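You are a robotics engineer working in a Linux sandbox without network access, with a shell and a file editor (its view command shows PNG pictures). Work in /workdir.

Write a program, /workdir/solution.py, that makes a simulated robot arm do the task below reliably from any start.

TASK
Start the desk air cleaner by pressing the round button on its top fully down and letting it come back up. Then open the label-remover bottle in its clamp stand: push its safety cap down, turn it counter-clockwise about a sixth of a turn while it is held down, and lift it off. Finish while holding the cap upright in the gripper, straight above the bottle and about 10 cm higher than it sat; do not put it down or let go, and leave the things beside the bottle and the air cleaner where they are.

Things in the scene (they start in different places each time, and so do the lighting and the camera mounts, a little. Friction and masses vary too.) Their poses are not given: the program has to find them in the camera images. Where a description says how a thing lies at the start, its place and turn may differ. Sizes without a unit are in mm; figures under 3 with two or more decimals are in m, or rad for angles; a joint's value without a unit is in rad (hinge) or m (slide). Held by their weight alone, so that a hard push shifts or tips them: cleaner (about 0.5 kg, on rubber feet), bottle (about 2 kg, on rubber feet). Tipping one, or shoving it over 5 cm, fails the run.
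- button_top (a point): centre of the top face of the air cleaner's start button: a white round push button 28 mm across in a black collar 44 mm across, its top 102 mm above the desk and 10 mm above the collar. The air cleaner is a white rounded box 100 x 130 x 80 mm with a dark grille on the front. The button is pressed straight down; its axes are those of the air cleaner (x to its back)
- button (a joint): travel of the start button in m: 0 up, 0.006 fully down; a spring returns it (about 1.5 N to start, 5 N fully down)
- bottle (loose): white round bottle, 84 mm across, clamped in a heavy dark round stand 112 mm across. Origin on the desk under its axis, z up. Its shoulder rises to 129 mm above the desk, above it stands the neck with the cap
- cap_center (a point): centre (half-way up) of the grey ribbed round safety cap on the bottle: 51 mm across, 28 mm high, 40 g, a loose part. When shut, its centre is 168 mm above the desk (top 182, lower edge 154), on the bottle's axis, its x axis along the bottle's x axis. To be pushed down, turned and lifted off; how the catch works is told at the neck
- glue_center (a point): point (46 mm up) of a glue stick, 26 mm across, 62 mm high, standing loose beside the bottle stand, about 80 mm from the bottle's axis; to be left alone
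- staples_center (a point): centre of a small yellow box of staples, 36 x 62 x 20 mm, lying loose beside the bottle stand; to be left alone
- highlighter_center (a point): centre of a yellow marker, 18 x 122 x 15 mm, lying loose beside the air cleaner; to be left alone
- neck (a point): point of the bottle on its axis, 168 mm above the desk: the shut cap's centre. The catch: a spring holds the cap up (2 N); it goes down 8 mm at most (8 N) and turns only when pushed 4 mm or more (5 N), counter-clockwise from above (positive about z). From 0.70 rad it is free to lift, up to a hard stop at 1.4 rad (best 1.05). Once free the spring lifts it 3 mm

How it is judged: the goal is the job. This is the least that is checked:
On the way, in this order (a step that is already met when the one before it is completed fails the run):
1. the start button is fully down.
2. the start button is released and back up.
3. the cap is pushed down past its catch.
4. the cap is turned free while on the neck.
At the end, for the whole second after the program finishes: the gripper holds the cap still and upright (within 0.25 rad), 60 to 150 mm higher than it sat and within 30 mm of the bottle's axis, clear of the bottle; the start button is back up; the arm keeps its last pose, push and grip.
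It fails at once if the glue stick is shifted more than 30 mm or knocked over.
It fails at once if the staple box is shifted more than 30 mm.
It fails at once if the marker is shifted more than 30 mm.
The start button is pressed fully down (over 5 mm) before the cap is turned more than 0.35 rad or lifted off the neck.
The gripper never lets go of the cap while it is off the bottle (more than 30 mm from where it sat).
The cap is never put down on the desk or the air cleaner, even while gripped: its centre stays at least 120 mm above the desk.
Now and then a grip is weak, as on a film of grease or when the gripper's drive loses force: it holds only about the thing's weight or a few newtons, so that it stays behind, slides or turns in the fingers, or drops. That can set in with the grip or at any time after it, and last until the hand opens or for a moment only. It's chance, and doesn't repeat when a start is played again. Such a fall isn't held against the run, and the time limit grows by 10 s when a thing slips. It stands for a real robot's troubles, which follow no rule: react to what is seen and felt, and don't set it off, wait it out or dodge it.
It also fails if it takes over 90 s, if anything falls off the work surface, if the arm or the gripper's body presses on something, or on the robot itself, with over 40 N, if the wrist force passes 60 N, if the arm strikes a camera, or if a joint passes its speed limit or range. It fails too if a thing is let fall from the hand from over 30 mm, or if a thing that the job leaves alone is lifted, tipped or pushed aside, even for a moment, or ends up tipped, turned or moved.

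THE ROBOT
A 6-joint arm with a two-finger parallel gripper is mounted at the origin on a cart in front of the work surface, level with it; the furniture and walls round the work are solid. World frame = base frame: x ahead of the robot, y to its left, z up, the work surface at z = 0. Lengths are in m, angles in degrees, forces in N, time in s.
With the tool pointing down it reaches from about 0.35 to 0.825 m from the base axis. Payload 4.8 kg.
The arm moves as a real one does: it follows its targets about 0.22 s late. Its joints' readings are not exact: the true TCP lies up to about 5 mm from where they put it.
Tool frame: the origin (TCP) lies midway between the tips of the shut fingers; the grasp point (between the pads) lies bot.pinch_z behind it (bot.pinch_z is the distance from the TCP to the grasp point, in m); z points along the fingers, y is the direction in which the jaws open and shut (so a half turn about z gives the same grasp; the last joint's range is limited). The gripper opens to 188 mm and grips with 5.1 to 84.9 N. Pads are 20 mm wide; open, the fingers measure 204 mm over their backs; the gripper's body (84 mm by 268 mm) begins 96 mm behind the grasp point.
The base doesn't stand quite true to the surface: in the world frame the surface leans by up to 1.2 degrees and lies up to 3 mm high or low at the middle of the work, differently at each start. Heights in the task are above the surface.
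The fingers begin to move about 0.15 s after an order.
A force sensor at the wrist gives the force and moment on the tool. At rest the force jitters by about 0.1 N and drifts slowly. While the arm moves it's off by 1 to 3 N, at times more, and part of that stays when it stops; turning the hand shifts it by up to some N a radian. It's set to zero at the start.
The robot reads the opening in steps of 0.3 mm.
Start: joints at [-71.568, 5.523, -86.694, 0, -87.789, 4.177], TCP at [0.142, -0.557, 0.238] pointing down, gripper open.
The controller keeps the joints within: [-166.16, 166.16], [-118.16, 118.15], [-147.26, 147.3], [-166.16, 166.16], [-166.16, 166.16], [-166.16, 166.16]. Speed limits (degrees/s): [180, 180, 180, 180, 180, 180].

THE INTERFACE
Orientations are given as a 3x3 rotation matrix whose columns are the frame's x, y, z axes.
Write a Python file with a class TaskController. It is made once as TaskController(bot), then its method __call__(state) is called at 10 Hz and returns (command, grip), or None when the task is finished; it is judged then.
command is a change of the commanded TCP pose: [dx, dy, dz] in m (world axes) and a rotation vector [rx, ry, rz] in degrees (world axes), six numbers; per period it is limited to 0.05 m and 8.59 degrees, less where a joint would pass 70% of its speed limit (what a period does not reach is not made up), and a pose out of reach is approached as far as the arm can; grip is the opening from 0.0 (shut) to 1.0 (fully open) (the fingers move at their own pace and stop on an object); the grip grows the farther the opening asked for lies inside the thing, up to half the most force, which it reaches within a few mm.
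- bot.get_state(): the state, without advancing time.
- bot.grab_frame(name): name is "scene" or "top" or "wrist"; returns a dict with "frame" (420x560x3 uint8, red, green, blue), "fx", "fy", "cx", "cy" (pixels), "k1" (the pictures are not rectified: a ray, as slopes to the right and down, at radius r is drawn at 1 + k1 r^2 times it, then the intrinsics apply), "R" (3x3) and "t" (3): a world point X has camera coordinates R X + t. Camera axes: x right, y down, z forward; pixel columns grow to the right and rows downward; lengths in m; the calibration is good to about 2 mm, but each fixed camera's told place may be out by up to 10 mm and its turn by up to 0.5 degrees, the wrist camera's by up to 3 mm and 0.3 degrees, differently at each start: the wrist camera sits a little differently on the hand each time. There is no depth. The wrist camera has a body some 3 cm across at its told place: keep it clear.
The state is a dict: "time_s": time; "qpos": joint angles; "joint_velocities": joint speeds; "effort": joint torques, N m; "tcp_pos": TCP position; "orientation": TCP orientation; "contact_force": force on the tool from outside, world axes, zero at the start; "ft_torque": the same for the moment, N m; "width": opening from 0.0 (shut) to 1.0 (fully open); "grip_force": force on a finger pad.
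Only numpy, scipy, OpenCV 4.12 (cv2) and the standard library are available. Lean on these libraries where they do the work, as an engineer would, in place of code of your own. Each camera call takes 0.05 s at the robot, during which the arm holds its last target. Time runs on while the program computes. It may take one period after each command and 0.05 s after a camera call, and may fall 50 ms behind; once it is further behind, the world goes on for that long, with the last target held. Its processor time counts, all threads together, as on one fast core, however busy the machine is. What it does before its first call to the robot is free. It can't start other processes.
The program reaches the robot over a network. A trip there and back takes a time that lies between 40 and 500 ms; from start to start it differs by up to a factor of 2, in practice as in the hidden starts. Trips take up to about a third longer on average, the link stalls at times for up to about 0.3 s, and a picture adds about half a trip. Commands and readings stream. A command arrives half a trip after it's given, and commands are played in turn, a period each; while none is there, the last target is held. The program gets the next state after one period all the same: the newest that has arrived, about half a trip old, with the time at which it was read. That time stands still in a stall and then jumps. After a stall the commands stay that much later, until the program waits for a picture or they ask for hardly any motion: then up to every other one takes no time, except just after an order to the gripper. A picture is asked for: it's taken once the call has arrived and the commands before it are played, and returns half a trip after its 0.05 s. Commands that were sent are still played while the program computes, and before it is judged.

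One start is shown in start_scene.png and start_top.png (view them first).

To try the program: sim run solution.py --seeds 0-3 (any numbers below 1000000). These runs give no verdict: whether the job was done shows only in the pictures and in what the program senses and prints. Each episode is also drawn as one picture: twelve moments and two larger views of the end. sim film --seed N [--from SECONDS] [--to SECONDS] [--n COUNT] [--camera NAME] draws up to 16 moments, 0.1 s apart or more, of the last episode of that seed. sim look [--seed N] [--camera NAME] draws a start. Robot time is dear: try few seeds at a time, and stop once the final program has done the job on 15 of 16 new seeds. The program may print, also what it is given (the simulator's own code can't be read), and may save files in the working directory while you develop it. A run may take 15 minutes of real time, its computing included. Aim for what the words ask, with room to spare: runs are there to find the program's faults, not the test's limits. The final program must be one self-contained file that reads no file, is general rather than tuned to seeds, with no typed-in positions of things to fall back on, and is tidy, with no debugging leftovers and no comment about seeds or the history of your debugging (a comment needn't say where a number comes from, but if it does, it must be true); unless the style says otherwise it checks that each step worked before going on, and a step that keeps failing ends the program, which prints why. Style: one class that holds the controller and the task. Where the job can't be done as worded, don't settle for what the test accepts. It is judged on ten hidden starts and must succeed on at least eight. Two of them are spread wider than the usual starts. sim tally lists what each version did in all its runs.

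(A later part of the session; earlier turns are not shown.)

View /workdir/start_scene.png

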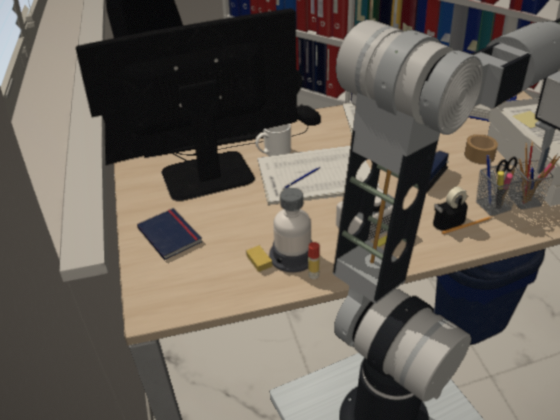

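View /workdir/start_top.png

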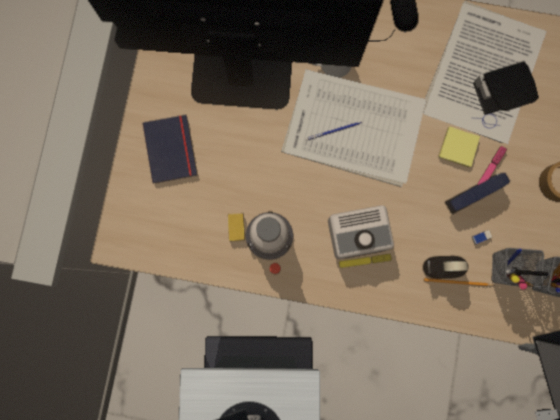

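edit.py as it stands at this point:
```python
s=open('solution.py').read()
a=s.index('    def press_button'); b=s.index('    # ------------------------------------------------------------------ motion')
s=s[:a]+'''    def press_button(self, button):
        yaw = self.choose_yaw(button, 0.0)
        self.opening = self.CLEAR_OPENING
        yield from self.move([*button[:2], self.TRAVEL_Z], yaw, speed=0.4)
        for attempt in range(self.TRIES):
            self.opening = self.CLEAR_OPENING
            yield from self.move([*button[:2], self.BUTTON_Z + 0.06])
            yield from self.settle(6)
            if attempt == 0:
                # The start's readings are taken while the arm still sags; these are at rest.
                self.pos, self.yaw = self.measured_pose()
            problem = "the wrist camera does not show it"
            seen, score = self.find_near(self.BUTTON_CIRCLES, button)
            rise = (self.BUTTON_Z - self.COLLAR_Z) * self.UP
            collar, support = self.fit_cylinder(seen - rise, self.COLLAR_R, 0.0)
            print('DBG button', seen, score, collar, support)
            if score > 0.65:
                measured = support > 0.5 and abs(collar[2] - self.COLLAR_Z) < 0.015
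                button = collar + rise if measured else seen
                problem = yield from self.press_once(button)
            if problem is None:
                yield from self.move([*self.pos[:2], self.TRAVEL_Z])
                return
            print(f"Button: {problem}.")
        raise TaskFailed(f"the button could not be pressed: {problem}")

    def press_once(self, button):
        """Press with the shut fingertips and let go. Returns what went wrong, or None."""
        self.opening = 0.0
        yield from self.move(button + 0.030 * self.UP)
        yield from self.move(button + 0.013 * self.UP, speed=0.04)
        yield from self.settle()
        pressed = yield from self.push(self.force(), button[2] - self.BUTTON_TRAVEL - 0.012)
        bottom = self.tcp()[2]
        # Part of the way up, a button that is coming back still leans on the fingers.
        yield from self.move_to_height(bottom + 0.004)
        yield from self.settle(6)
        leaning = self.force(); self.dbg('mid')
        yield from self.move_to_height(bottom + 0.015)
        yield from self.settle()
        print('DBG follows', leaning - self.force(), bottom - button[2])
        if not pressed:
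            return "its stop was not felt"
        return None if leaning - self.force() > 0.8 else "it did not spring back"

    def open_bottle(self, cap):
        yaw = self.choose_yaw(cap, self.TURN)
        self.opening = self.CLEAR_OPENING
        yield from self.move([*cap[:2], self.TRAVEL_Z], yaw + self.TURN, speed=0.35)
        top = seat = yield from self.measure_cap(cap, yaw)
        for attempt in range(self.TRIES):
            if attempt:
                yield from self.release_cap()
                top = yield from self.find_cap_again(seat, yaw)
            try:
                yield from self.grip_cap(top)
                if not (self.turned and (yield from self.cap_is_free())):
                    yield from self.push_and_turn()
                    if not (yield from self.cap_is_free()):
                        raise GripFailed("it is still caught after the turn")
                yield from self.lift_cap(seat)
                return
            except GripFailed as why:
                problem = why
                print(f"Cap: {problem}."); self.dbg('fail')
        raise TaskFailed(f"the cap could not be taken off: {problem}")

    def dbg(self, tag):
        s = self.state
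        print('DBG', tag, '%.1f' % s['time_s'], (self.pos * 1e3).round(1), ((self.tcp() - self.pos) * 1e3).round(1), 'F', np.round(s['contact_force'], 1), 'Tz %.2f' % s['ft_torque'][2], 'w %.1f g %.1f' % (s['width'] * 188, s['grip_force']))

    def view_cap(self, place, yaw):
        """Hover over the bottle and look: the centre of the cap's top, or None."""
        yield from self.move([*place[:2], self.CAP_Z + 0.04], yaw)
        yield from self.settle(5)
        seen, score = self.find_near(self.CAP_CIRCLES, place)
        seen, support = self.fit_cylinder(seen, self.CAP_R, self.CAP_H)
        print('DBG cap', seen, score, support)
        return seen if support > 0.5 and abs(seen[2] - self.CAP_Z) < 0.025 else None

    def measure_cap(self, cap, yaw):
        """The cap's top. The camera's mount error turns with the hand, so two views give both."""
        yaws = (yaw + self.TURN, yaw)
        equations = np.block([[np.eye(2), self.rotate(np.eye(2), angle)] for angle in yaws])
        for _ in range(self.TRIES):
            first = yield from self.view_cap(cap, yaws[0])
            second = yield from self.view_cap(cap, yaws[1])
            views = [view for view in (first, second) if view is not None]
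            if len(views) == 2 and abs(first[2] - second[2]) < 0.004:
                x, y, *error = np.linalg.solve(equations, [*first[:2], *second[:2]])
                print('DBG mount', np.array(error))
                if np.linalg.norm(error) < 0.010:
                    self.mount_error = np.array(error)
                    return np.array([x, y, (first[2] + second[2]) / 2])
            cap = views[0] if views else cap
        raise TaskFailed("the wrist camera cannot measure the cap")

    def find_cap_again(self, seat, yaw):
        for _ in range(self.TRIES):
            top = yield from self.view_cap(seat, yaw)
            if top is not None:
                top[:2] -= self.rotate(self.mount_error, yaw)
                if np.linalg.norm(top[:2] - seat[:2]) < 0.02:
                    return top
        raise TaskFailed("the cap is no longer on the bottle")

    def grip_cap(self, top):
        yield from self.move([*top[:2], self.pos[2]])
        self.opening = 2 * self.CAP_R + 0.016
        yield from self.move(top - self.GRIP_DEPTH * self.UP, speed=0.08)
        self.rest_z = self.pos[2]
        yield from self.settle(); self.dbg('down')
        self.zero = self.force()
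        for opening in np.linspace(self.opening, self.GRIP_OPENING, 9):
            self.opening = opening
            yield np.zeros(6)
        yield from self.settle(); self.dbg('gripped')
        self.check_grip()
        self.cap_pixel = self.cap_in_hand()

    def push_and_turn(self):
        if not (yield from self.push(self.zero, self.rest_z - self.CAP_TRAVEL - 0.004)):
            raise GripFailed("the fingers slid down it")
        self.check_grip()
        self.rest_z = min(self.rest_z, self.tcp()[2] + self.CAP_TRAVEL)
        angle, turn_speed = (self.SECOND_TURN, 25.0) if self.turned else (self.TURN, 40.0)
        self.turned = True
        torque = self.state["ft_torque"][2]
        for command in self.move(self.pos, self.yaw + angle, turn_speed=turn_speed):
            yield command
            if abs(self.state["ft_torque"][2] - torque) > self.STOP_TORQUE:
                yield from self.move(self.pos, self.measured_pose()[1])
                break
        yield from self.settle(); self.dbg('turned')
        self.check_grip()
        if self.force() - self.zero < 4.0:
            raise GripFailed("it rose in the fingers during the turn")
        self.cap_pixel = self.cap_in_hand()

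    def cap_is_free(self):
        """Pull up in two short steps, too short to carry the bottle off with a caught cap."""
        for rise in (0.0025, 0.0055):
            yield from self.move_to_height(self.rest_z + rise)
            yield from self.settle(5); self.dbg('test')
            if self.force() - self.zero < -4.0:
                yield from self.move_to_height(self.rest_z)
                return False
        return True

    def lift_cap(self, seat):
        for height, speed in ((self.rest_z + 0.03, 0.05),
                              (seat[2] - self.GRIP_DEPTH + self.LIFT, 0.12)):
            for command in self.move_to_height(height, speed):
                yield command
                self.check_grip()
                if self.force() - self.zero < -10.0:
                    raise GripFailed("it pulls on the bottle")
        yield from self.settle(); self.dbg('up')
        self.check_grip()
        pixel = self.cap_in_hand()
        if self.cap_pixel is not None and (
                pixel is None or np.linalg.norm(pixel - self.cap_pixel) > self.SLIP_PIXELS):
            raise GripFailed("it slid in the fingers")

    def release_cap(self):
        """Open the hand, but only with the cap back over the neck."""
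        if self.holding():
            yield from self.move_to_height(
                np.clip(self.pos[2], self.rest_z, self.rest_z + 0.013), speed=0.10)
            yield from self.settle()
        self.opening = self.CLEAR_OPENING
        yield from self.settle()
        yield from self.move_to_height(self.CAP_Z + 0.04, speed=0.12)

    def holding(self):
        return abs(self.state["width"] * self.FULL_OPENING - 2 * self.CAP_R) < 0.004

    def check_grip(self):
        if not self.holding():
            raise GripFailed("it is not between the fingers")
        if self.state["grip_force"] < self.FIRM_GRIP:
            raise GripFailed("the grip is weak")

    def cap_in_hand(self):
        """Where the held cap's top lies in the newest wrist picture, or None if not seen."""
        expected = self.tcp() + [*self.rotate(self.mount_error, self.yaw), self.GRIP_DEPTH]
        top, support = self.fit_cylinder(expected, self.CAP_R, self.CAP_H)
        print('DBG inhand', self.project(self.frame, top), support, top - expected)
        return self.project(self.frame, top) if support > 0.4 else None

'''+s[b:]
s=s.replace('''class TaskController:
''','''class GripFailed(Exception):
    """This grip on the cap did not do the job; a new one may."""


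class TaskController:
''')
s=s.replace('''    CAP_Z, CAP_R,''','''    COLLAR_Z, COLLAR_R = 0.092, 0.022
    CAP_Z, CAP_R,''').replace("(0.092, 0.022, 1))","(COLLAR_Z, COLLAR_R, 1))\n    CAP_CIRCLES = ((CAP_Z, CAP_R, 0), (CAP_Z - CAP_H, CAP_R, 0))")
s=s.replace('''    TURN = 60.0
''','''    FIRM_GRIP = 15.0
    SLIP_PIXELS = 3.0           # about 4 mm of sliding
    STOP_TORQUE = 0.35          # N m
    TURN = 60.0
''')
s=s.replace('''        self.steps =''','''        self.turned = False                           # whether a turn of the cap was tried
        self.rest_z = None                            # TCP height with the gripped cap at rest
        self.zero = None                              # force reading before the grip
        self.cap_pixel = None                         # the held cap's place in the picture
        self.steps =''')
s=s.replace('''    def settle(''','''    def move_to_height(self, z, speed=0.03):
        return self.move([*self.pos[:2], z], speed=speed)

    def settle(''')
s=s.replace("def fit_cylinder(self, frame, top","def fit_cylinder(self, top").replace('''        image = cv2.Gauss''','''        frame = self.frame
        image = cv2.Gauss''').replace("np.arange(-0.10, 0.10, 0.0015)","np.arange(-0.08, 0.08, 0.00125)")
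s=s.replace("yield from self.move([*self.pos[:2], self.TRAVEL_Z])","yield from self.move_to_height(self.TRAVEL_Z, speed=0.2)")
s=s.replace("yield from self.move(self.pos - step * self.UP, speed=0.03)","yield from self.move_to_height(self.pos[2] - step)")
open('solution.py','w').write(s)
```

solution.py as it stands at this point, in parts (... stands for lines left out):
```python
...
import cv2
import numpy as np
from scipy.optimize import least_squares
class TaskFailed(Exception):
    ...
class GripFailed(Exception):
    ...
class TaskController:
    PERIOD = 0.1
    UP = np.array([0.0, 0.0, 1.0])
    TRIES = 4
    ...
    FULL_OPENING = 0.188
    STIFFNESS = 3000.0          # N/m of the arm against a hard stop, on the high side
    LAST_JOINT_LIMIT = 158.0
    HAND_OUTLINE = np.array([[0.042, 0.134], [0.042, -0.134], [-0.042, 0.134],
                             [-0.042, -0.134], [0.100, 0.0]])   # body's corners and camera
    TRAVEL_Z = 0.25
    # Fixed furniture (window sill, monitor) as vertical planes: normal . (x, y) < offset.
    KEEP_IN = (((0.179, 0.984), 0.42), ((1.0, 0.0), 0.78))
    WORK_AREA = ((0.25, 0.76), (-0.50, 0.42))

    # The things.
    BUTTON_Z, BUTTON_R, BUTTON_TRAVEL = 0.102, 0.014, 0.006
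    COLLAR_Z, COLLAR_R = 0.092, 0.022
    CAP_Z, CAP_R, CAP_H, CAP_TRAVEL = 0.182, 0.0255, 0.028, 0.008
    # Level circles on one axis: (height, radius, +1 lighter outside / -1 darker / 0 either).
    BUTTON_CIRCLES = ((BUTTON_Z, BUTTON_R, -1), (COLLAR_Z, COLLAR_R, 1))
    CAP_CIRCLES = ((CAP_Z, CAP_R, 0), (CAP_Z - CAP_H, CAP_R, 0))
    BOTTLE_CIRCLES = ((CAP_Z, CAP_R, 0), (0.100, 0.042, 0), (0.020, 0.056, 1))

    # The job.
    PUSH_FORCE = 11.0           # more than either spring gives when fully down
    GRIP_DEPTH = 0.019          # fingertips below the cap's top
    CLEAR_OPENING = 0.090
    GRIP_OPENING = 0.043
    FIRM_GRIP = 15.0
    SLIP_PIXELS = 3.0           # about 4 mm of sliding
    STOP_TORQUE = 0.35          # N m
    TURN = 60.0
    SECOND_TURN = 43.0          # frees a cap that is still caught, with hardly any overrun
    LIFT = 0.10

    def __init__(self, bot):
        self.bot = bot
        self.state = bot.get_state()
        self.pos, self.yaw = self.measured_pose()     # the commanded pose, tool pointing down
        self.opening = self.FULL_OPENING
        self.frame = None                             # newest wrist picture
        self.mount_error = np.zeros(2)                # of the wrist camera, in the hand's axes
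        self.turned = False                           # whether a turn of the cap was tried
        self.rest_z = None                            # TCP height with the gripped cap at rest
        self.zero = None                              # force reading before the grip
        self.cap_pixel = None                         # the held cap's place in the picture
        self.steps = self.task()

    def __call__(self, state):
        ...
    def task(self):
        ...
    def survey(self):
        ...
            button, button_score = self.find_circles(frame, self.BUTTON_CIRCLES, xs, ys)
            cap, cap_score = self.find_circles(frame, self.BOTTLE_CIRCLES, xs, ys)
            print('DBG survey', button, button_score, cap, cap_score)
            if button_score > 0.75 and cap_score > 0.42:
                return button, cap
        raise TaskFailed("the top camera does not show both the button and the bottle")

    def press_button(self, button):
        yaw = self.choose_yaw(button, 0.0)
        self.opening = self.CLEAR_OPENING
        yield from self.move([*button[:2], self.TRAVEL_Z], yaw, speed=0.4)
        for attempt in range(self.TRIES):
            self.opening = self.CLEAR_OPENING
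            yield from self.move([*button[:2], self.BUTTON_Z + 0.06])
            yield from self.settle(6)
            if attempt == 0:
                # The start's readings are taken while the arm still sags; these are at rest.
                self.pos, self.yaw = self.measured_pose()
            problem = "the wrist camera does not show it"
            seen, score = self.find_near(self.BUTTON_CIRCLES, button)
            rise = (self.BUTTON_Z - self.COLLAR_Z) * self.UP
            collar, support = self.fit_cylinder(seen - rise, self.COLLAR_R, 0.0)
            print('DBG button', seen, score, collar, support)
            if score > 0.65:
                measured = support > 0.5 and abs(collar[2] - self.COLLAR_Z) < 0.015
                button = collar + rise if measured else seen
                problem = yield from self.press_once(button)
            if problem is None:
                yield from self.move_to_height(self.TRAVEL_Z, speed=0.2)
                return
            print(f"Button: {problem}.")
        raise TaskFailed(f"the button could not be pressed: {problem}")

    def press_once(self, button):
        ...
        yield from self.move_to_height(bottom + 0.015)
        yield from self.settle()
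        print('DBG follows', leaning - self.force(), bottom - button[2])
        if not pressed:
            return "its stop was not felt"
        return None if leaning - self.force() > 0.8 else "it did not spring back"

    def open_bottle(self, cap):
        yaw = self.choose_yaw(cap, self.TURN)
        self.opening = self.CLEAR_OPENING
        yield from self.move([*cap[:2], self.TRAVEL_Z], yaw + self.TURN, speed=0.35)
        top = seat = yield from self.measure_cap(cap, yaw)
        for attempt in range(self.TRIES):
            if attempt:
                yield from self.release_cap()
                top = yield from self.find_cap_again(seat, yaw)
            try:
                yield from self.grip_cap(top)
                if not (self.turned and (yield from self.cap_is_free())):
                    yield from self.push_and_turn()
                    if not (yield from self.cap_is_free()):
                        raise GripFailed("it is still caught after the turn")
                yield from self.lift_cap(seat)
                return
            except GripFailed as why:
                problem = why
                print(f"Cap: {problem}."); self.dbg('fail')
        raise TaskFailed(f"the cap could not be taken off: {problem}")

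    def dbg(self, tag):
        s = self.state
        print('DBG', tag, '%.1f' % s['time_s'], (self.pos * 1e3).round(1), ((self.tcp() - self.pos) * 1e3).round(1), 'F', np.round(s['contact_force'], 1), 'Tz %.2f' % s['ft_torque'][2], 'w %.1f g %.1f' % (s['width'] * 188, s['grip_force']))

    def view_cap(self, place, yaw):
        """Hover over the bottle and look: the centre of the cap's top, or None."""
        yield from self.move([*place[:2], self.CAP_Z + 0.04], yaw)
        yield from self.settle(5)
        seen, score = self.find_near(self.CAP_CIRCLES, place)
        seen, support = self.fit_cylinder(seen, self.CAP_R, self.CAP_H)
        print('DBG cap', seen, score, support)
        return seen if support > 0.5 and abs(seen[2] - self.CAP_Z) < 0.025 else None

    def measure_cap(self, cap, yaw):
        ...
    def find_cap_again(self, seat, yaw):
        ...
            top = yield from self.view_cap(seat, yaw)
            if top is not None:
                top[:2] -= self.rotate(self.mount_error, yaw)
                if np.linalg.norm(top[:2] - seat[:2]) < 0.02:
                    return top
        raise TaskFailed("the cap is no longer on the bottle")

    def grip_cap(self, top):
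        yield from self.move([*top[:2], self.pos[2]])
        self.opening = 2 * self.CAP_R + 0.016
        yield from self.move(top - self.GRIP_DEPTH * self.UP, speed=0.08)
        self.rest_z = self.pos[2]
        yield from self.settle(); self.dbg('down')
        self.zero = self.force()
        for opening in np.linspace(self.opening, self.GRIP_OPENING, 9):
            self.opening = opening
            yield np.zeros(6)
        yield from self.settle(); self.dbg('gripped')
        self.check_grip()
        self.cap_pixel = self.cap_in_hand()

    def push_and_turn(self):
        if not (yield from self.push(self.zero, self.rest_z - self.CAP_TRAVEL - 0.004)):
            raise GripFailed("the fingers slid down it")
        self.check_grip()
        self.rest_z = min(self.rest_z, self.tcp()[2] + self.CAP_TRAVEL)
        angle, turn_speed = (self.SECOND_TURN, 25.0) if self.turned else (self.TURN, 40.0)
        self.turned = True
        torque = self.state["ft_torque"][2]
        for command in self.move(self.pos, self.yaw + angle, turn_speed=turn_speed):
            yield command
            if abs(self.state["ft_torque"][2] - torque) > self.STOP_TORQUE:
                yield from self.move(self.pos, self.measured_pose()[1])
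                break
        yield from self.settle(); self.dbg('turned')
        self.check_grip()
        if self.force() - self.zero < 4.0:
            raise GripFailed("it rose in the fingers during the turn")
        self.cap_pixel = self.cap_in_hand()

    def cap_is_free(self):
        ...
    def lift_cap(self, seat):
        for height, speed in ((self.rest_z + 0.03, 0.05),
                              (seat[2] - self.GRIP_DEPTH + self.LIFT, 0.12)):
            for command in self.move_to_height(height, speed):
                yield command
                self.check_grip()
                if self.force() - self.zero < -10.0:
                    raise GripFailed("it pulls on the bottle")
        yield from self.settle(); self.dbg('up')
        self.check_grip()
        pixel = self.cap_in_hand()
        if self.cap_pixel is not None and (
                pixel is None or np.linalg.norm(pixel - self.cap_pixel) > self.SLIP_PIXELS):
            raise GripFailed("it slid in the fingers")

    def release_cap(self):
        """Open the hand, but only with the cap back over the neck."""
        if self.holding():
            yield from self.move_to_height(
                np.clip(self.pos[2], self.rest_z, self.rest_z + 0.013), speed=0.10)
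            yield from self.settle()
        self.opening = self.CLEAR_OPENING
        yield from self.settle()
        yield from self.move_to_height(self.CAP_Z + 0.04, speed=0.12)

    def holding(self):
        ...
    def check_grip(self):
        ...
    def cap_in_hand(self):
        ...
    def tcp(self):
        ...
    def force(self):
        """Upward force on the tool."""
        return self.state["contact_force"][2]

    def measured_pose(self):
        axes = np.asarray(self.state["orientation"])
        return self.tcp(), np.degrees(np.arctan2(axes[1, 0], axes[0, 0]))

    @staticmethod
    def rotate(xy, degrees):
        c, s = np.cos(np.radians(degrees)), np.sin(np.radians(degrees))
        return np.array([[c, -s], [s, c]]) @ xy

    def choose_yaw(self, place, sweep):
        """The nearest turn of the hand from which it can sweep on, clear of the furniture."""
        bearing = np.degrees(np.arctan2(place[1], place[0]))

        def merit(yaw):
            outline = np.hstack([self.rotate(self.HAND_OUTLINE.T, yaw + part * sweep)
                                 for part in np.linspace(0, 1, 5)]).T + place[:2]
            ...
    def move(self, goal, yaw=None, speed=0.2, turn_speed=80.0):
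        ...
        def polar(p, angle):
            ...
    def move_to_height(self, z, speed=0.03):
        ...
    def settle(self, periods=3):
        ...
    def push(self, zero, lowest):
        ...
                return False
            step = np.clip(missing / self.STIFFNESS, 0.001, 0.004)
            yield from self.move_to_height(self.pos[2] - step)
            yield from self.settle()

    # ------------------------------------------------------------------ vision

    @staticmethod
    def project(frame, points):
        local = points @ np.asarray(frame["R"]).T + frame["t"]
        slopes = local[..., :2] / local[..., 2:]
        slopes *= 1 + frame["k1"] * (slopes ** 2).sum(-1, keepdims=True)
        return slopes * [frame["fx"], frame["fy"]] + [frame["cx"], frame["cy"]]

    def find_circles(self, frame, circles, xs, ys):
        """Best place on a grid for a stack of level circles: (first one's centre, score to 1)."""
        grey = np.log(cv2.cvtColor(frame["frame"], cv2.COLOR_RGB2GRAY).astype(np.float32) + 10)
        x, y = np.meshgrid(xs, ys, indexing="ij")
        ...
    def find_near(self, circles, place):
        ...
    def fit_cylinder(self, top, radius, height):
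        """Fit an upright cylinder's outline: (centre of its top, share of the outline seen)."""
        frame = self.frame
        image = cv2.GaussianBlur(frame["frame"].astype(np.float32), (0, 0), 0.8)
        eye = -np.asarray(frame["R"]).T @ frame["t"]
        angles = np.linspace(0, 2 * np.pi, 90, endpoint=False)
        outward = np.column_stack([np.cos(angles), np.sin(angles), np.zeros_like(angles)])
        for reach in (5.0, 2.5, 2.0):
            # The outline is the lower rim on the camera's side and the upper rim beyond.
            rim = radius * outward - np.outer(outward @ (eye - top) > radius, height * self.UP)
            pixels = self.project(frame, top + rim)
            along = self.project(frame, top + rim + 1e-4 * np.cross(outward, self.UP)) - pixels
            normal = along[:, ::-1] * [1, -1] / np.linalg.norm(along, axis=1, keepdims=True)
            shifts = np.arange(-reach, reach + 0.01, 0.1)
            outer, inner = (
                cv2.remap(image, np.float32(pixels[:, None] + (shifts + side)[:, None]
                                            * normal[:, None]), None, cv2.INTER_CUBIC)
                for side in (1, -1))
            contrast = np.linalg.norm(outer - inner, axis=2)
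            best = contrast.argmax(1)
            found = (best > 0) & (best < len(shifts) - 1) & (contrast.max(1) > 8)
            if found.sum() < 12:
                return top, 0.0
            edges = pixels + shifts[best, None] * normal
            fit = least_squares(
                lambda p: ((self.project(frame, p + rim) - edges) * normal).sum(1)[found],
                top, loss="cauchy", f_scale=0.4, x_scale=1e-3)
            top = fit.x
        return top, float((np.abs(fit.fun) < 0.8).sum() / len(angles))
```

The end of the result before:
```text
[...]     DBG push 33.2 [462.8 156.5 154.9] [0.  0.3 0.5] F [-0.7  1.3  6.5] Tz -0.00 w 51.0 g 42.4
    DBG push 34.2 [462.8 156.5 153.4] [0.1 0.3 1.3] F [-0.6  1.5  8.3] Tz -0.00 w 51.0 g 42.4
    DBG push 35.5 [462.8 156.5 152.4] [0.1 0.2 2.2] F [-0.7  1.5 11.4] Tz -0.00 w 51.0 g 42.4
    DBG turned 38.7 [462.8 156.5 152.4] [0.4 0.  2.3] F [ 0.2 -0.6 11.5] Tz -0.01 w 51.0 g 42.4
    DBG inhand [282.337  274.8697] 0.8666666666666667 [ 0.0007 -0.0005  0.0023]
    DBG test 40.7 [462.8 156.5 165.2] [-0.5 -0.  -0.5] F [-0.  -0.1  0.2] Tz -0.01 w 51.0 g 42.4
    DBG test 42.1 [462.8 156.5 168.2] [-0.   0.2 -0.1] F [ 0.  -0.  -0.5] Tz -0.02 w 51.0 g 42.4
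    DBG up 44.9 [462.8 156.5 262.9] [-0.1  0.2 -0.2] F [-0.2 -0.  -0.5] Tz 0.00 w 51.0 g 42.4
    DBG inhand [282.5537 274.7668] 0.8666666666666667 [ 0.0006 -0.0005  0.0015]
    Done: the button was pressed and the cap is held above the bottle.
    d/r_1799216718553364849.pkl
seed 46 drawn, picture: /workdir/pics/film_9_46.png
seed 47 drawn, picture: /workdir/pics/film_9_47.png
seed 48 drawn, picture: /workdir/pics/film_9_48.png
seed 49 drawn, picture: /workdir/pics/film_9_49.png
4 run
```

```bash
cd /workdir; python3 -c "
import cv2,numpy as np,pickle,glob
np.set_printoptions(precision=1,suppress=True,linewidth=200)
R=[]
for f in ('d/r_1799216718553281349.pkl','d/r_1799216718553364849.pkl'):
  L=pickle.load(open(f,'rb'));P=[p for p in L['pics'] if p[2]['width']>.3 and .2<p[2]['tcp_pos'][2]<.23]
  g=lambda f,y:cv2.resize(((f[y:y+120,220:340,::-1]/200.).clip(0,1)**.7*255).astype('u1'),None,fx=5,fy=5,interpolation=cv2.INTER_CUBIC)
  R+=[g(p[1]['frame'],165) for p in P]
cv2.imwrite('m.png',np.vstack([np.hstack(R[:3]),np.hstack(R[3:6])]))
for st,r,p,y in L['log']:
  if 14.7<st['time_s']<19:print('%.2f'%st['time_s'],p*1e3,st['tcp_pos']*1e3,st['contact_force'],st['effort'])
"
```

View /workdir/m.png

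```text
14.78 [ 458.8 -189.4   96.5] [ 458.7 -189.3   98.5] [0.6 1.5 6.3] [ 0.2 -4.1 10.6 -2.3  0.9 -0.2]
14.88 [ 458.8 -189.4   96.5] [ 458.7 -189.3   98.5] [0.6 1.6 6.5] [ 0.2 -4.1 10.5 -2.3  0.8 -0.2]
14.97 [ 458.8 -189.4   96.5] [ 458.7 -189.3   98.5] [0.6 1.7 6.4] [ 0.2 -4.2 10.5 -2.3  0.8 -0.2]
15.07 [ 458.8 -189.4   96.5] [ 458.7 -189.3   98.5] [0.5 1.6 6.2] [ 0.2 -4.2 10.5 -2.3  0.8 -0.2]
15.18 [ 458.8 -189.4   96.5] [ 458.7 -189.3   98.5] [0.4 1.6 6.4] [ 0.2 -3.9 10.4 -2.4  0.9 -0.2]
15.87 [ 458.8 -189.4   98. ] [ 458.8 -189.3   98.4] [-0.4  2.2 11.1] [ 0.2  0.1  9.1 -2.3  1.3 -0.1]
15.97 [ 458.8 -189.4  100.9] [ 458.8 -189.3   98.4] [-0.3  2.4 11.2] [ 0.2  0.1  9.1 -2.4  1.3 -0.1]
16.05 [ 458.8 -189.4  102.4] [ 458.8 -189.3   98.4] [-0.1  2.3 11.1] [ 0.2  0.1  9.1 -2.3  1.3 -0.2]
16.14 [ 458.8 -189.4  102.4] [ 458.8 -189.3   98.4] [-0.3  2.3 11. ] [ 0.2  0.   9.1 -2.3  1.3 -0.2]
16.21 [ 458.8 -189.4  102.4] [ 458.8 -189.3   98.4] [-0.3  2.3 11. ] [ 0.2  0.1  9.1 -2.3  1.3 -0.2]
16.33 [ 458.8 -189.4  102.4] [ 458.8 -189.3   98.4] [-0.3  2.3 11.2] [ 0.2  0.1  9.  -2.3  1.3 -0.2]
16.43 [ 458.8 -189.4  102.4] [ 458.8 -189.3   98.4] [-0.4  2.2 11. ] [ 0.2 -1.5 10.  -2.3  1.  -0.2]
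16.57 [ 458.8 -189.4  102.4] [ 458.8 -189.3   98.4] [-0.5  2.3 11. ] [ 0.2 -8.5 14.6 -2.3 -0.6 -0.2]
16.61 [ 458.8 -189.4  102.4] [ 458.7 -189.3   98.4] [ 0.8  2.  10.4] [  0.2 -10.1  15.8  -2.3  -0.8  -0.2]
16.71 [ 458.8 -189.4  102.4] [ 458.7 -189.3   98.4] [ 1.   2.  10.2] [  0.2 -13.9  18.6  -2.3  -0.8  -0.2]
17.32 [ 458.8 -189.4  103.2] [ 458.7 -189.3   98.5] [0.8 1.6 8.5] [  0.2 -15.9  19.9  -2.3  -0.9  -0.2]
17.45 [ 458.8 -189.4  105.2] [ 458.7 -189.3   98.5] [0.8 1.8 8.2] [  0.2 -15.9  19.9  -2.3  -0.9  -0.2]
17.57 [ 458.8 -189.4  107.9] [ 458.7 -189.3   98.5] [0.8 1.8 8.5] [  0.2 -16.   20.   -2.3  -0.8  -0.1]
17.67 [ 458.8 -189.4  110.5] [ 458.7 -189.3   98.5] [0.9 1.7 8.5] [  0.2 -16.   20.   -2.3  -0.8  -0.2]
17.80 [ 458.8 -189.4  112.6] [ 458.7 -189.3   98.5] [0.9 1.6 8.7] [  0.2 -16.   20.   -2.4  -0.8  -0.2]
17.91 [ 458.8 -189.4  113.4] [ 458.7 -189.3   98.5] [0.9 1.8 8.3] [  0.2 -17.1  20.8  -2.3  -0.9  -0.2]
18.00 [ 458.8 -189.4  113.4] [ 458.7 -189.3   98.5] [0.8 1.5 6. ] [  0.2 -20.3  21.3  -2.3  -0.8  -0.2]
18.10 [ 458.8 -189.4  113.4] [ 458.7 -189.3   99. ] [1.5 1.5 4.4] [  0.2 -27.2  22.2  -2.3  -1.2  -0.1]
18.15 [ 458.8 -189.4  113.4] [ 458.6 -189.3  100.1] [1.8 0.9 3.5] [  0.2 -26.9  22.4  -2.3  -1.5  -0.2]
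18.25 [ 458.8 -189.4  113.4] [ 458.6 -189.3  103.8] [1.5 0.3 1.3] [  0.2 -26.7  22.7  -2.4  -1.5  -0.2]
18.95 [ 458.8 -189.4  116.6] [ 458.5 -189.7  113.2] [-0.1  0.  -0.3] [  0.7 -27.8  24.9  -0.8  -0.8  -0.2]
```

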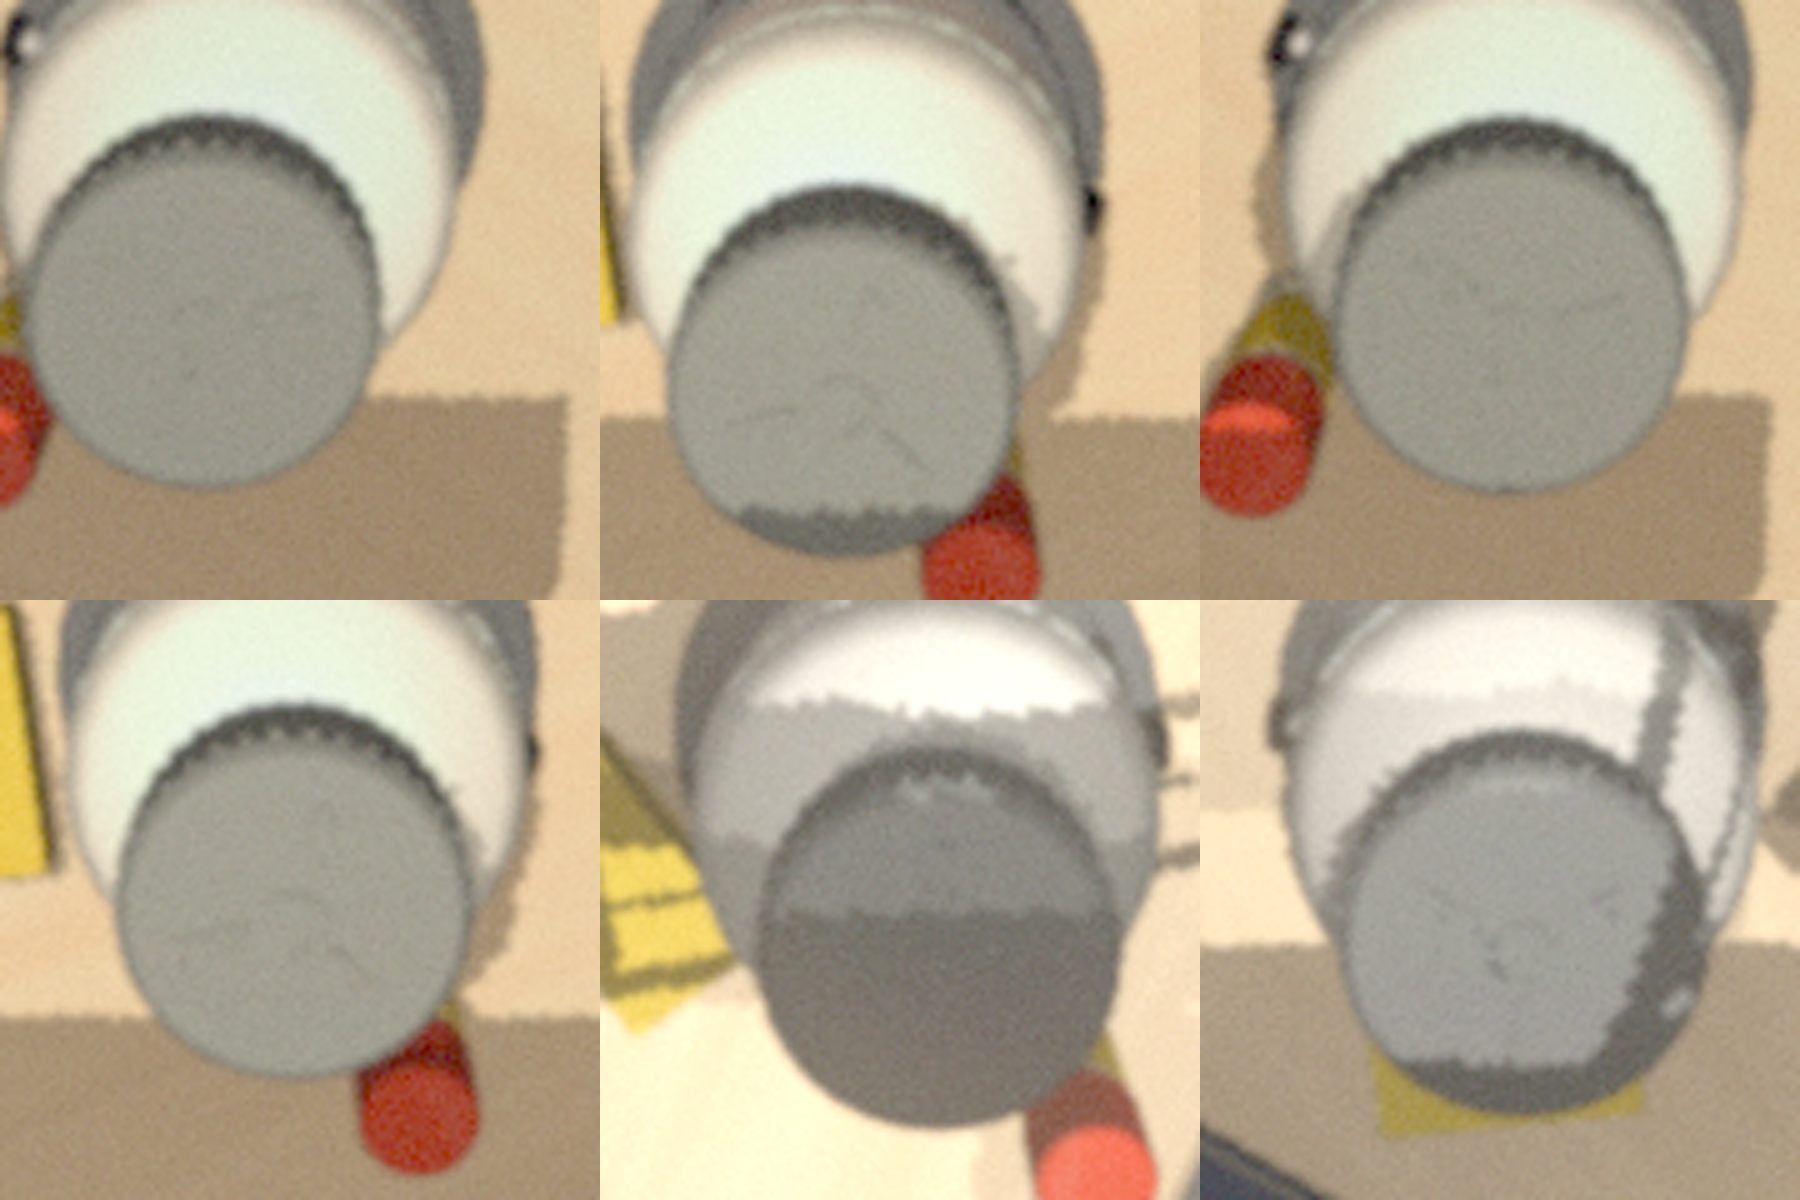

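```bash
cd /workdir; cat > edit.py <<'E'
s=open('solution.py').read()
def cut(a,b,new):
    global s
    i=s.index(a);j=s.index(b,i);s=s[:i]+new+s[j:]
def rep(a,b):
    global s
    assert a in s,a
    s=s.replace(a,b)
cut('    def press_button','    def open_bottle','''    def press_button(self, place):
        self.opening = self.CLEAR_OPENING
        yield from self.move([*place[:2], self.TRAVEL_Z], self.choose_yaw(place, 0.0), speed=0.4)
        yield from self.settle(6)
        # The start's readings are taken while the arm still sags; these are taken at rest.
        self.pos, self.yaw = self.measured_pose()
        button, standing = yield from self.view_button(place)
        for _ in range(self.TRIES):
            self.opening = 0.0
            yield from self.move(button + 0.035 * self.UP)
            yield from self.move(button + 0.017 * self.UP, speed=0.04)
            yield from self.settle()
            pressed = yield from self.push(self.force(), button[2] - self.BUTTON_TRAVEL - 0.012)
            yield from self.move_to_height(button[2] + 0.025, speed=0.06)
            button, now = yield from self.view_button(place)
            print('DBG stand', standing, now)
            if pressed and np.linalg.norm(now - standing) < self.STUCK_PIXELS:
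                yield from self.move_to_height(self.TRAVEL_Z, speed=0.2)
                return
            problem = "it did not come back up" if pressed else "its stop was not felt"
            print(f"Button: {problem}.")
        raise TaskFailed(f"the button could not be pressed: {problem}")

    def view_button(self, place):
        """Hover and look: the button's top, and its offset in pixels from the collar's centre.

        The view is slanted, so that offset changes if the button stays down.
        """
        self.opening = self.CLEAR_OPENING
        yield from self.move([*place[:2], self.BUTTON_Z + 0.06])
        for _ in range(self.TRIES):
            yield from self.settle(5)
            seen, score = self.find_near(self.BUTTON_CIRCLES, place)
            print('DBG button', seen, score)
            if score > 0.65:
                top, collar = (self.project(self.frame, self.fit_cylinder([*seen[:2], z], r, 0)[0])
                               for z, r, _ in self.BUTTON_CIRCLES)
                return seen, top - collar
        raise TaskFailed("the wrist camera does not show the button")

''')
cut('    def view_cap','    def grip_cap','''    def view_cap(self, hover, place, yaw):
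        """Look for the cap near `place`. Returns the sight line through its middle, or None.

        The line is (foot, slope): if the cap's top is at height z, its axis is at foot + slope z.
        """
        yield from self.move([*hover[:2], self.CAP_Z + 0.04], yaw)
        yield from self.settle(5)
        seen, score = self.find_near(self.CAP_CIRCLES, place)
        seen, support = self.fit_cylinder(seen, self.CAP_R, self.CAP_H)
        print('DBG cap', seen, score, support)
        if support < 0.45 or abs(seen[2] - self.CAP_Z) > 0.03:
            return None
        eye = self.eye(self.frame) + self.CAP_H / 2 * self.UP
        slope = (seen - eye)[:2] / (seen - eye)[2]
        return eye[:2] - slope * eye[2], slope

    def measure_cap(self, cap, yaw):
        """The centre of the cap's top, from three views.

        A step aside gives the height. A turn of the hand gives the camera's mount error,
        which turns with it.
        """
        views = ((0.0, yaw + self.TURN), (-0.055, yaw), (0.0, yaw))
        for _ in range(self.TRIES):
            rows, feet = [], []
            for aside, angle in views:
                line = yield from self.view_cap(cap + [0.0, aside, 0.0], cap, angle)
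                if line is None:
                    break
                foot, slope = line
                rows.append(np.column_stack([np.eye(2), -slope, self.rotate(np.eye(2), angle)]))
                feet.append(foot)
                cap = np.array([*(foot + slope * self.CAP_Z), self.CAP_Z])
            else:
                rows, feet = np.vstack(rows), np.hstack(feet)
                solution = np.linalg.lstsq(rows, feet, rcond=None)[0]
                top, self.mount_error = solution[:3], solution[3:]
                print('DBG mount', solution, rows @ solution - feet)
                if (np.abs(rows @ solution - feet).max() < 0.001
                        and abs(top[2] - self.CAP_Z) < 0.018
                        and np.linalg.norm(self.mount_error) < 0.010):
                    return top
            views = [(aside - 0.006, angle) for aside, angle in views]
        raise TaskFailed("the wrist camera cannot measure the cap")

    def find_cap_again(self, seat, yaw):
        """The centre of the cap's top after a failed grip, taking it to be on the neck."""
        for attempt in range(self.TRIES):
            line = yield from self.view_cap(seat - [0.0, 0.006 * attempt, 0.0], seat, yaw)
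            if line is None:
                continue
            foot, slope = line[0] - self.rotate(self.mount_error, yaw), line[1]
            on_axis = slope @ (seat[:2] - foot) / (slope @ slope)
            z = np.clip(on_axis, seat[2] - self.CAP_TRAVEL, seat[2] + 0.012)
            top = np.array([*(foot + slope * z), z])
            print('DBG again', top - seat, on_axis - seat[2])
            if np.linalg.norm(top[:2] - seat[:2]) < 0.02:
                return top
        raise TaskFailed("the cap is no longer on the bottle")

''')
rep('''        eye = -np.asarray(frame["R"]).T @ frame["t"]
''','''        eye, top = self.eye(frame), np.array(top)
''')
rep('''    @staticmethod
    def project''','''    @staticmethod
    def eye(frame):
        return -np.asarray(frame["R"]).T @ frame["t"]

    @staticmethod
    def project''')
rep('''    COLLAR_Z, COLLAR_R = 0.092, 0.022
''','');rep("(COLLAR_Z, COLLAR_R, 1)","(0.092, 0.022, 1)")
rep("    CLEAR_OPENING = 0.090\n","    CLEAR_OPENING = 0.110\n")
rep("    SLIP_PIXELS","    STUCK_PIXELS = 1.4          # about half the button's travel\n    SLIP_PIXELS")
rep("GRIP_DEPTH = 0.019","GRIP_DEPTH = 0.022")
rep("self.rest_z + 0.013","self.rest_z + 0.016")
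rep('''        self.opening = self.CLEAR_OPENING
        yield from self.move([*cap[:2], self.TRAVEL_Z]''','''        self.opening = self.FULL_OPENING
        yield from self.move([*cap[:2], self.TRAVEL_Z]''')
rep('''        yield from self.move([*top[:2], self.pos[2]])
        self.opening = 2 * self.CAP_R + 0.016
''','''        self.opening = 2 * self.CAP_R + 0.020
        yield from self.move([*top[:2], self.pos[2]])
''')
rep("self.GRIP_OPENING, 9)","self.GRIP_OPENING, 10)")
rep('''    def push_and_turn(self):
''','''    def push_and_turn(self):
        yield from self.move_to_height(self.rest_z - 0.005)
        yield from self.settle()
''')
open('solution.py','w').write(s)
E
python3 edit.py; cat solution.py logger.py > dev.py; sim run dev.py --seeds 48,20,23,25 | grep -v "DBG push"
```

```text
seed 48: ran (41.98 s, 0.12 s of it while the program computed)
  peaks (forces smoothed over 0.04 s; joint_speed as a share of its limit): {'wrist_N': 12.02, 'joint_speed': 0.37}
  printed:
    DBG survey [ 0.4   -0.245  0.102] 0.8730348348617554 [ 0.604 -0.008  0.182] 0.7255328297615051
    DBG button [ 0.4    -0.2425  0.102 ] 0.9669058918952942
    DBG button [ 0.4    -0.2425  0.102 ] 0.9690320491790771
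    DBG stand [0.1769 6.0935] [0.1508 5.9119]
    DBG cap [0.5984 0.0051 0.1682] 0.5419946908950806 0.7666666666666667
    DBG cap [0.6019 0.0058 0.174 ] 0.5894742608070374 0.8777777777777778
    DBG cap [0.6004 0.0062 0.1657] 0.5516527891159058 0.5888888888888889
    DBG mount [0.6006 0.003  0.1806 0.0026 0.0022] [ 0.      0.      0.0003 -0.     -0.0003  0.    ]
    DBG down 25.9 [600.6   3.  158.6] [0.2 0.5 0.1] F [-0.2  0.6 -0.1] Tz 0.00 w 71.0 g 0.0
    DBG gripped 27.7 [600.6   3.  158.6] [-0.4 -0.  -0. ] F [-0.2 -0.3 -0.7] Tz -0.00 w 50.7 g 42.4
    DBG inhand [277.1824 269.5121] 0.7777777777777778 [-0.0022  0.0016 -0.0052]
    DBG turned 34.9 [600.6   3.  148.6] [1.1 0.1 1.8] F [-1.5  1.1 10.7] Tz -0.04 w 50.7 g 42.4
    DBG inhand [276.9712 269.5173] 0.7888888888888889 [-0.0025 -0.001  -0.005 ]
    DBG test 36.6 [600.6   3.  160.9] [-0.   0.6 -0.8] F [0.1 0.8 0.3] Tz 0.01 w 50.7 g 42.4
    DBG test 37.9 [600.6   3.  163.9] [ 0.1  0.6 -0.1] F [-0.2  0.7 -0.6] Tz 0.00 w 50.7 g 42.4
    DBG up 40.5 [600.6   3.  258.6] [ 0.1  0.4 -0.2] F [-0.4  0.7 -0.5] Tz 0.00 w 50.7 g 42.4
    DBG inhand [277.0697 269.2144] 0.8222222222222222 [-0.0024 -0.0011 -0.0062]
    Done: the button was pressed and the cap is held above the bottle.
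    d/r_1799216934889493890.pkl
seed 20: ran (50.91 s, 0.23 s of it while the program computed)
  peaks (forces smoothed over 0.04 s; joint_speed as a share of its limit): {'wrist_N': 10.09, 'joint_speed': 0.38}
  printed:
    DBG survey [0.517 0.001 0.102] 0.8882492184638977 [ 0.481 -0.302  0.182] 0.6818599104881287
    DBG button [0.522  0.0135 0.102 ] 0.9438387155532837
    DBG button [0.522  0.0135 0.102 ] 0.9405786991119385
    DBG stand [-0.0426  8.0174] [-0.0433  7.9738]
    DBG cap [ 0.4814 -0.2833  0.1788] 0.5563467741012573 0.8111111111111111
    DBG cap [ 0.487  -0.284   0.1793] 0.5541526079177856 0.8888888888888888
    DBG cap [ 0.4867 -0.2861  0.1787] 0.5520933866500854 0.7777777777777778
    DBG mount [ 0.4823 -0.2897  0.1896 -0.0023  0.0005] [ 0.     -0.     -0.0001  0.      0.0001 -0.    ]
    DBG down 26.8 [ 482.3 -289.7  167.6] [-0.  1.  0.] F [ 1.6 -0.4 -1.4] Tz -0.03 w 71.0 g 0.0
    DBG gripped 28.7 [ 482.3 -289.7  167.6] [ 0.1  1.1 -0.1] F [ 1.7 -0.1 -1.3] Tz -0.04 w 51.0 g 2.2
    Cap: the grip is weak.
    DBG fail 28.7 [ 482.3 -289.7  167.6] [ 0.1  1.1 -0.1] F [ 1.7 -0.1 -1.3] Tz -0.04 w 51.0 g 2.2
    DBG cap [ 0.487  -0.2859  0.1789] 0.5484210848808289 0.8111111111111111
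    DBG again [-0.      0.      0.0004] 0.00043582248776366517
    DBG down 34.5 [ 482.3 -289.7  168. ] [-0.1  0.8  0. ] F [ 1.5 -0.3 -1.7] Tz -0.02 w 71.0 g 0.0
    DBG gripped 36.5 [ 482.3 -289.7  168. ] [ 0.   1.1 -0. ] F [ 1.9 -0.3 -1.8] Tz -0.03 w 50.7 g 42.4
    DBG inhand [279.5484 274.8108] 0.7111111111111111 [ 0.002   0.0015 -0.0081]
    DBG turned 43.9 [ 482.3 -289.7  158.4] [0.1 0.7 1.4] F [-0.3  0.3 10.1] Tz -0.00 w 50.7 g 42.4
    DBG inhand [281.6447 275.1265] 0.6888888888888889 [-0.0015  0.0027 -0.0087]
    DBG test 45.5 [ 482.3 -289.7  170.3] [-0.6  1.5 -0.7] F [ 0.5 -0.6 -1.3] Tz -0.00 w 50.7 g 42.4
    DBG test 46.7 [ 482.3 -289.7  173.3] [ 0.1  1.3 -0.1] F [ 0.1  0.3 -2.2] Tz 0.00 w 50.7 g 42.4
    DBG up 49.3 [ 482.3 -289.7  267.6] [-0.1  1.1 -0.2] F [-0.1  0.3 -2.1] Tz 0.00 w 50.7 g 42.4
    DBG inhand [279.9497 275.3383] 0.7444444444444445 [-0.0003  0.0016 -0.0065]
    Done: the button was pressed and the cap is held above the bottle.
    d/r_1799216934747799509.pkl
seed 23: ran (42.88 s, 0.17 s of it while the program computed)
  peaks (forces smoothed over 0.04 s; joint_speed as a share of its limit): {'wrist_N': 11.82, 'joint_speed': 0.37}
  printed:
    DBG survey [ 0.391 -0.197  0.102] 0.8803414702415466 [0.493 0.157 0.182] 0.7426944971084595
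    DBG button [ 0.3923 -0.1882  0.102 ] 0.9097425937652588
    DBG button [ 0.3923 -0.1882  0.102 ] 0.9108331203460693
    DBG stand [-0.1487  6.7293] [-0.2772  6.7881]
    DBG cap [0.4924 0.1713 0.1806] 0.6676532030105591 0.9555555555555556
    DBG cap [0.4966 0.1713 0.1808] 0.6540789604187012 0.8444444444444444
    DBG cap [0.4963 0.1697 0.1817] 0.6110498905181885 0.7666666666666667
    DBG mount [ 0.4936  0.1668  0.1872 -0.0021 -0.0002] [ 0. -0. -0.  0.  0. -0.]
    DBG down 25.8 [493.6 166.8 165.2] [0.1 0.1 0.1] F [-0.6 -1.5  0.3] Tz -0.04 w 71.0 g 0.0
    DBG gripped 27.8 [493.6 166.8 165.2] [ 0.   0.1 -0. ] F [-0.8 -1.4  0.5] Tz -0.05 w 51.0 g 42.4
    DBG inhand [281.2246 275.9306] 0.7666666666666667 [ 0.0017  0.0013 -0.0057]
    DBG turned 35.4 [493.6 166.8 155. ] [ 0.  -0.1  2. ] F [-0.2 -0.  11.6] Tz -0.01 w 51.0 g 42.5
    DBG inhand [281.1335 275.831 ] 0.8 [-0.0002  0.002  -0.0056]
    DBG test 37.2 [493.6 166.8 167.5] [-0.6 -0.2 -0.7] F [-0.3 -0.2  0.6] Tz -0.00 w 51.0 g 42.4
    DBG test 38.5 [493.6 166.8 170.5] [ 0.1  0.1 -0. ] F [-0.2 -0.1 -0.4] Tz -0.01 w 51.0 g 42.4
    DBG up 41.3 [493.6 166.8 265.2] [ 0.   0.1 -0.2] F [-0.1 -0.1 -0.2] Tz 0.00 w 51.0 g 42.4
    DBG inhand [281.0403 275.8524] 0.8222222222222222 [-0.0001  0.0022 -0.0078]
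    Done: the button was pressed and the cap is held above the bottle.
    d/r_1799216934747623818.pkl
seed 25: ran (63.18 s, 0.19 s of it while the program computed)
  peaks (forces smoothed over 0.04 s; joint_speed as a share of its limit): {'wrist_N': 13.85, 'joint_speed': 0.36}
  printed:
    DBG survey [ 0.388 -0.221  0.102] 0.8788266777992249 [ 0.469 -0.062  0.182] 0.8019775152206421
    DBG button [ 0.4005 -0.216   0.102 ] 0.9499700665473938
    DBG button [ 0.4005 -0.216   0.102 ] 0.9523541927337646
    DBG stand [-0.6997  5.7451] [-0.7483  5.813 ]
    DBG cap [ 0.4816 -0.0533  0.1788] 0.6565556526184082 0.9444444444444444
    DBG cap [ 0.4844 -0.0558  0.1786] 0.6161141991615295 0.8888888888888888
    DBG cap [ 0.4841 -0.0574  0.1801] 0.6230543851852417 0.9666666666666667
    DBG mount [ 0.4797 -0.0579  0.1846 -0.002   0.0027] [ 0.      0.      0.0001 -0.     -0.0001  0.    ]
    DBG down 27.3 [479.7 -57.9 162.6] [ 0.7 -0.   0. ] F [-0.5  0.2 -1.5] Tz 0.00 w 71.0 g 0.0
    DBG gripped 29.4 [479.7 -57.9 162.6] [ 0.6  0.  -0. ] F [-0.7  0.6 -1.4] Tz -0.00 w 51.6 g 2.7
    Cap: the grip is weak.
    DBG fail 29.4 [479.7 -57.9 162.6] [ 0.6  0.  -0. ] F [-0.7  0.6 -1.4] Tz -0.00 w 51.6 g 2.7
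    DBG cap [ 0.4843 -0.0573  0.1798] 0.6103502511978149 0.9888888888888889
    DBG again [ 0.0001 -0.0001  0.0002] 0.00020284145213353422
    DBG down 35.8 [479.8 -58.  162.8] [ 0.7 -0.1  0.1] F [-0.2  0.5 -1.3] Tz -0.00 w 71.0 g 0.0
    DBG gripped 38.0 [479.8 -58.  162.8] [ 0.6 -0.5  0. ] F [-0.4  0.4 -1.3] Tz -0.01 w 51.6 g 2.5
    Cap: the grip is weak.
    DBG fail 38.0 [479.8 -58.  162.8] [ 0.6 -0.5  0. ] F [-0.4  0.4 -1.3] Tz -0.01 w 51.6 g 2.5
    DBG cap [ 0.4846 -0.0577  0.1799] 0.6158366203308105 0.9777777777777777
    DBG again [ 0.0004 -0.0004  0.0002] 0.00015332772921422544
    DBG down 44.7 [480.1 -58.3 162.8] [0.7 0.  0.1] F [-0.4  0.2 -1.3] Tz -0.01 w 71.0 g 0.0
    DBG gripped 46.8 [480.1 -58.3 162.8] [ 0.6  0.1 -0. ] F [-1.1  0.7 -1. ] Tz -0.01 w 51.0 g 42.4
    DBG inhand [276.9589 275.6066] 0.8 [ 0.0009  0.0014 -0.0047]
    DBG turned 55.3 [480.1 -58.3 153.1] [1.2 0.  1.5] F [-4.6  3.9 12.5] Tz -0.07 w 51.0 g 42.5
    DBG inhand [276.6858 275.7991] 0.8555555555555555 [-0.0007  0.0016 -0.0048]
    DBG test 57.1 [480.1 -58.3 165.1] [ 0.4 -0.3 -0.3] F [-0.3  0.2 -1.7] Tz -0.01 w 51.0 g 42.4
    DBG test 58.6 [480.1 -58.3 168.1] [ 0.4 -0.1  0. ] F [-0.2 -0.  -2. ] Tz 0.00 w 51.0 g 42.4
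    DBG up 61.5 [480.1 -58.3 262.6] [ 0.6 -0.1 -0.1] F [-0.2 -0.  -2.1] Tz -0.00 w 51.0 g 42.4
    DBG inhand [276.7112 275.589 ] 0.8555555555555555 [-0.0007  0.0016 -0.0058]
    Done: the button was pressed and the cap is held above the bottle.
    d/r_1799216934747599574.pkl
seed 20 drawn, picture: /workdir/pics/film_13_20.png
seed 23 drawn, picture: /workdir/pics/film_13_23.png
seed 25 drawn, picture: /workdir/pics/film_13_25.png
seed 48 drawn, picture: /workdir/pics/film_13_48.png
4 run
```

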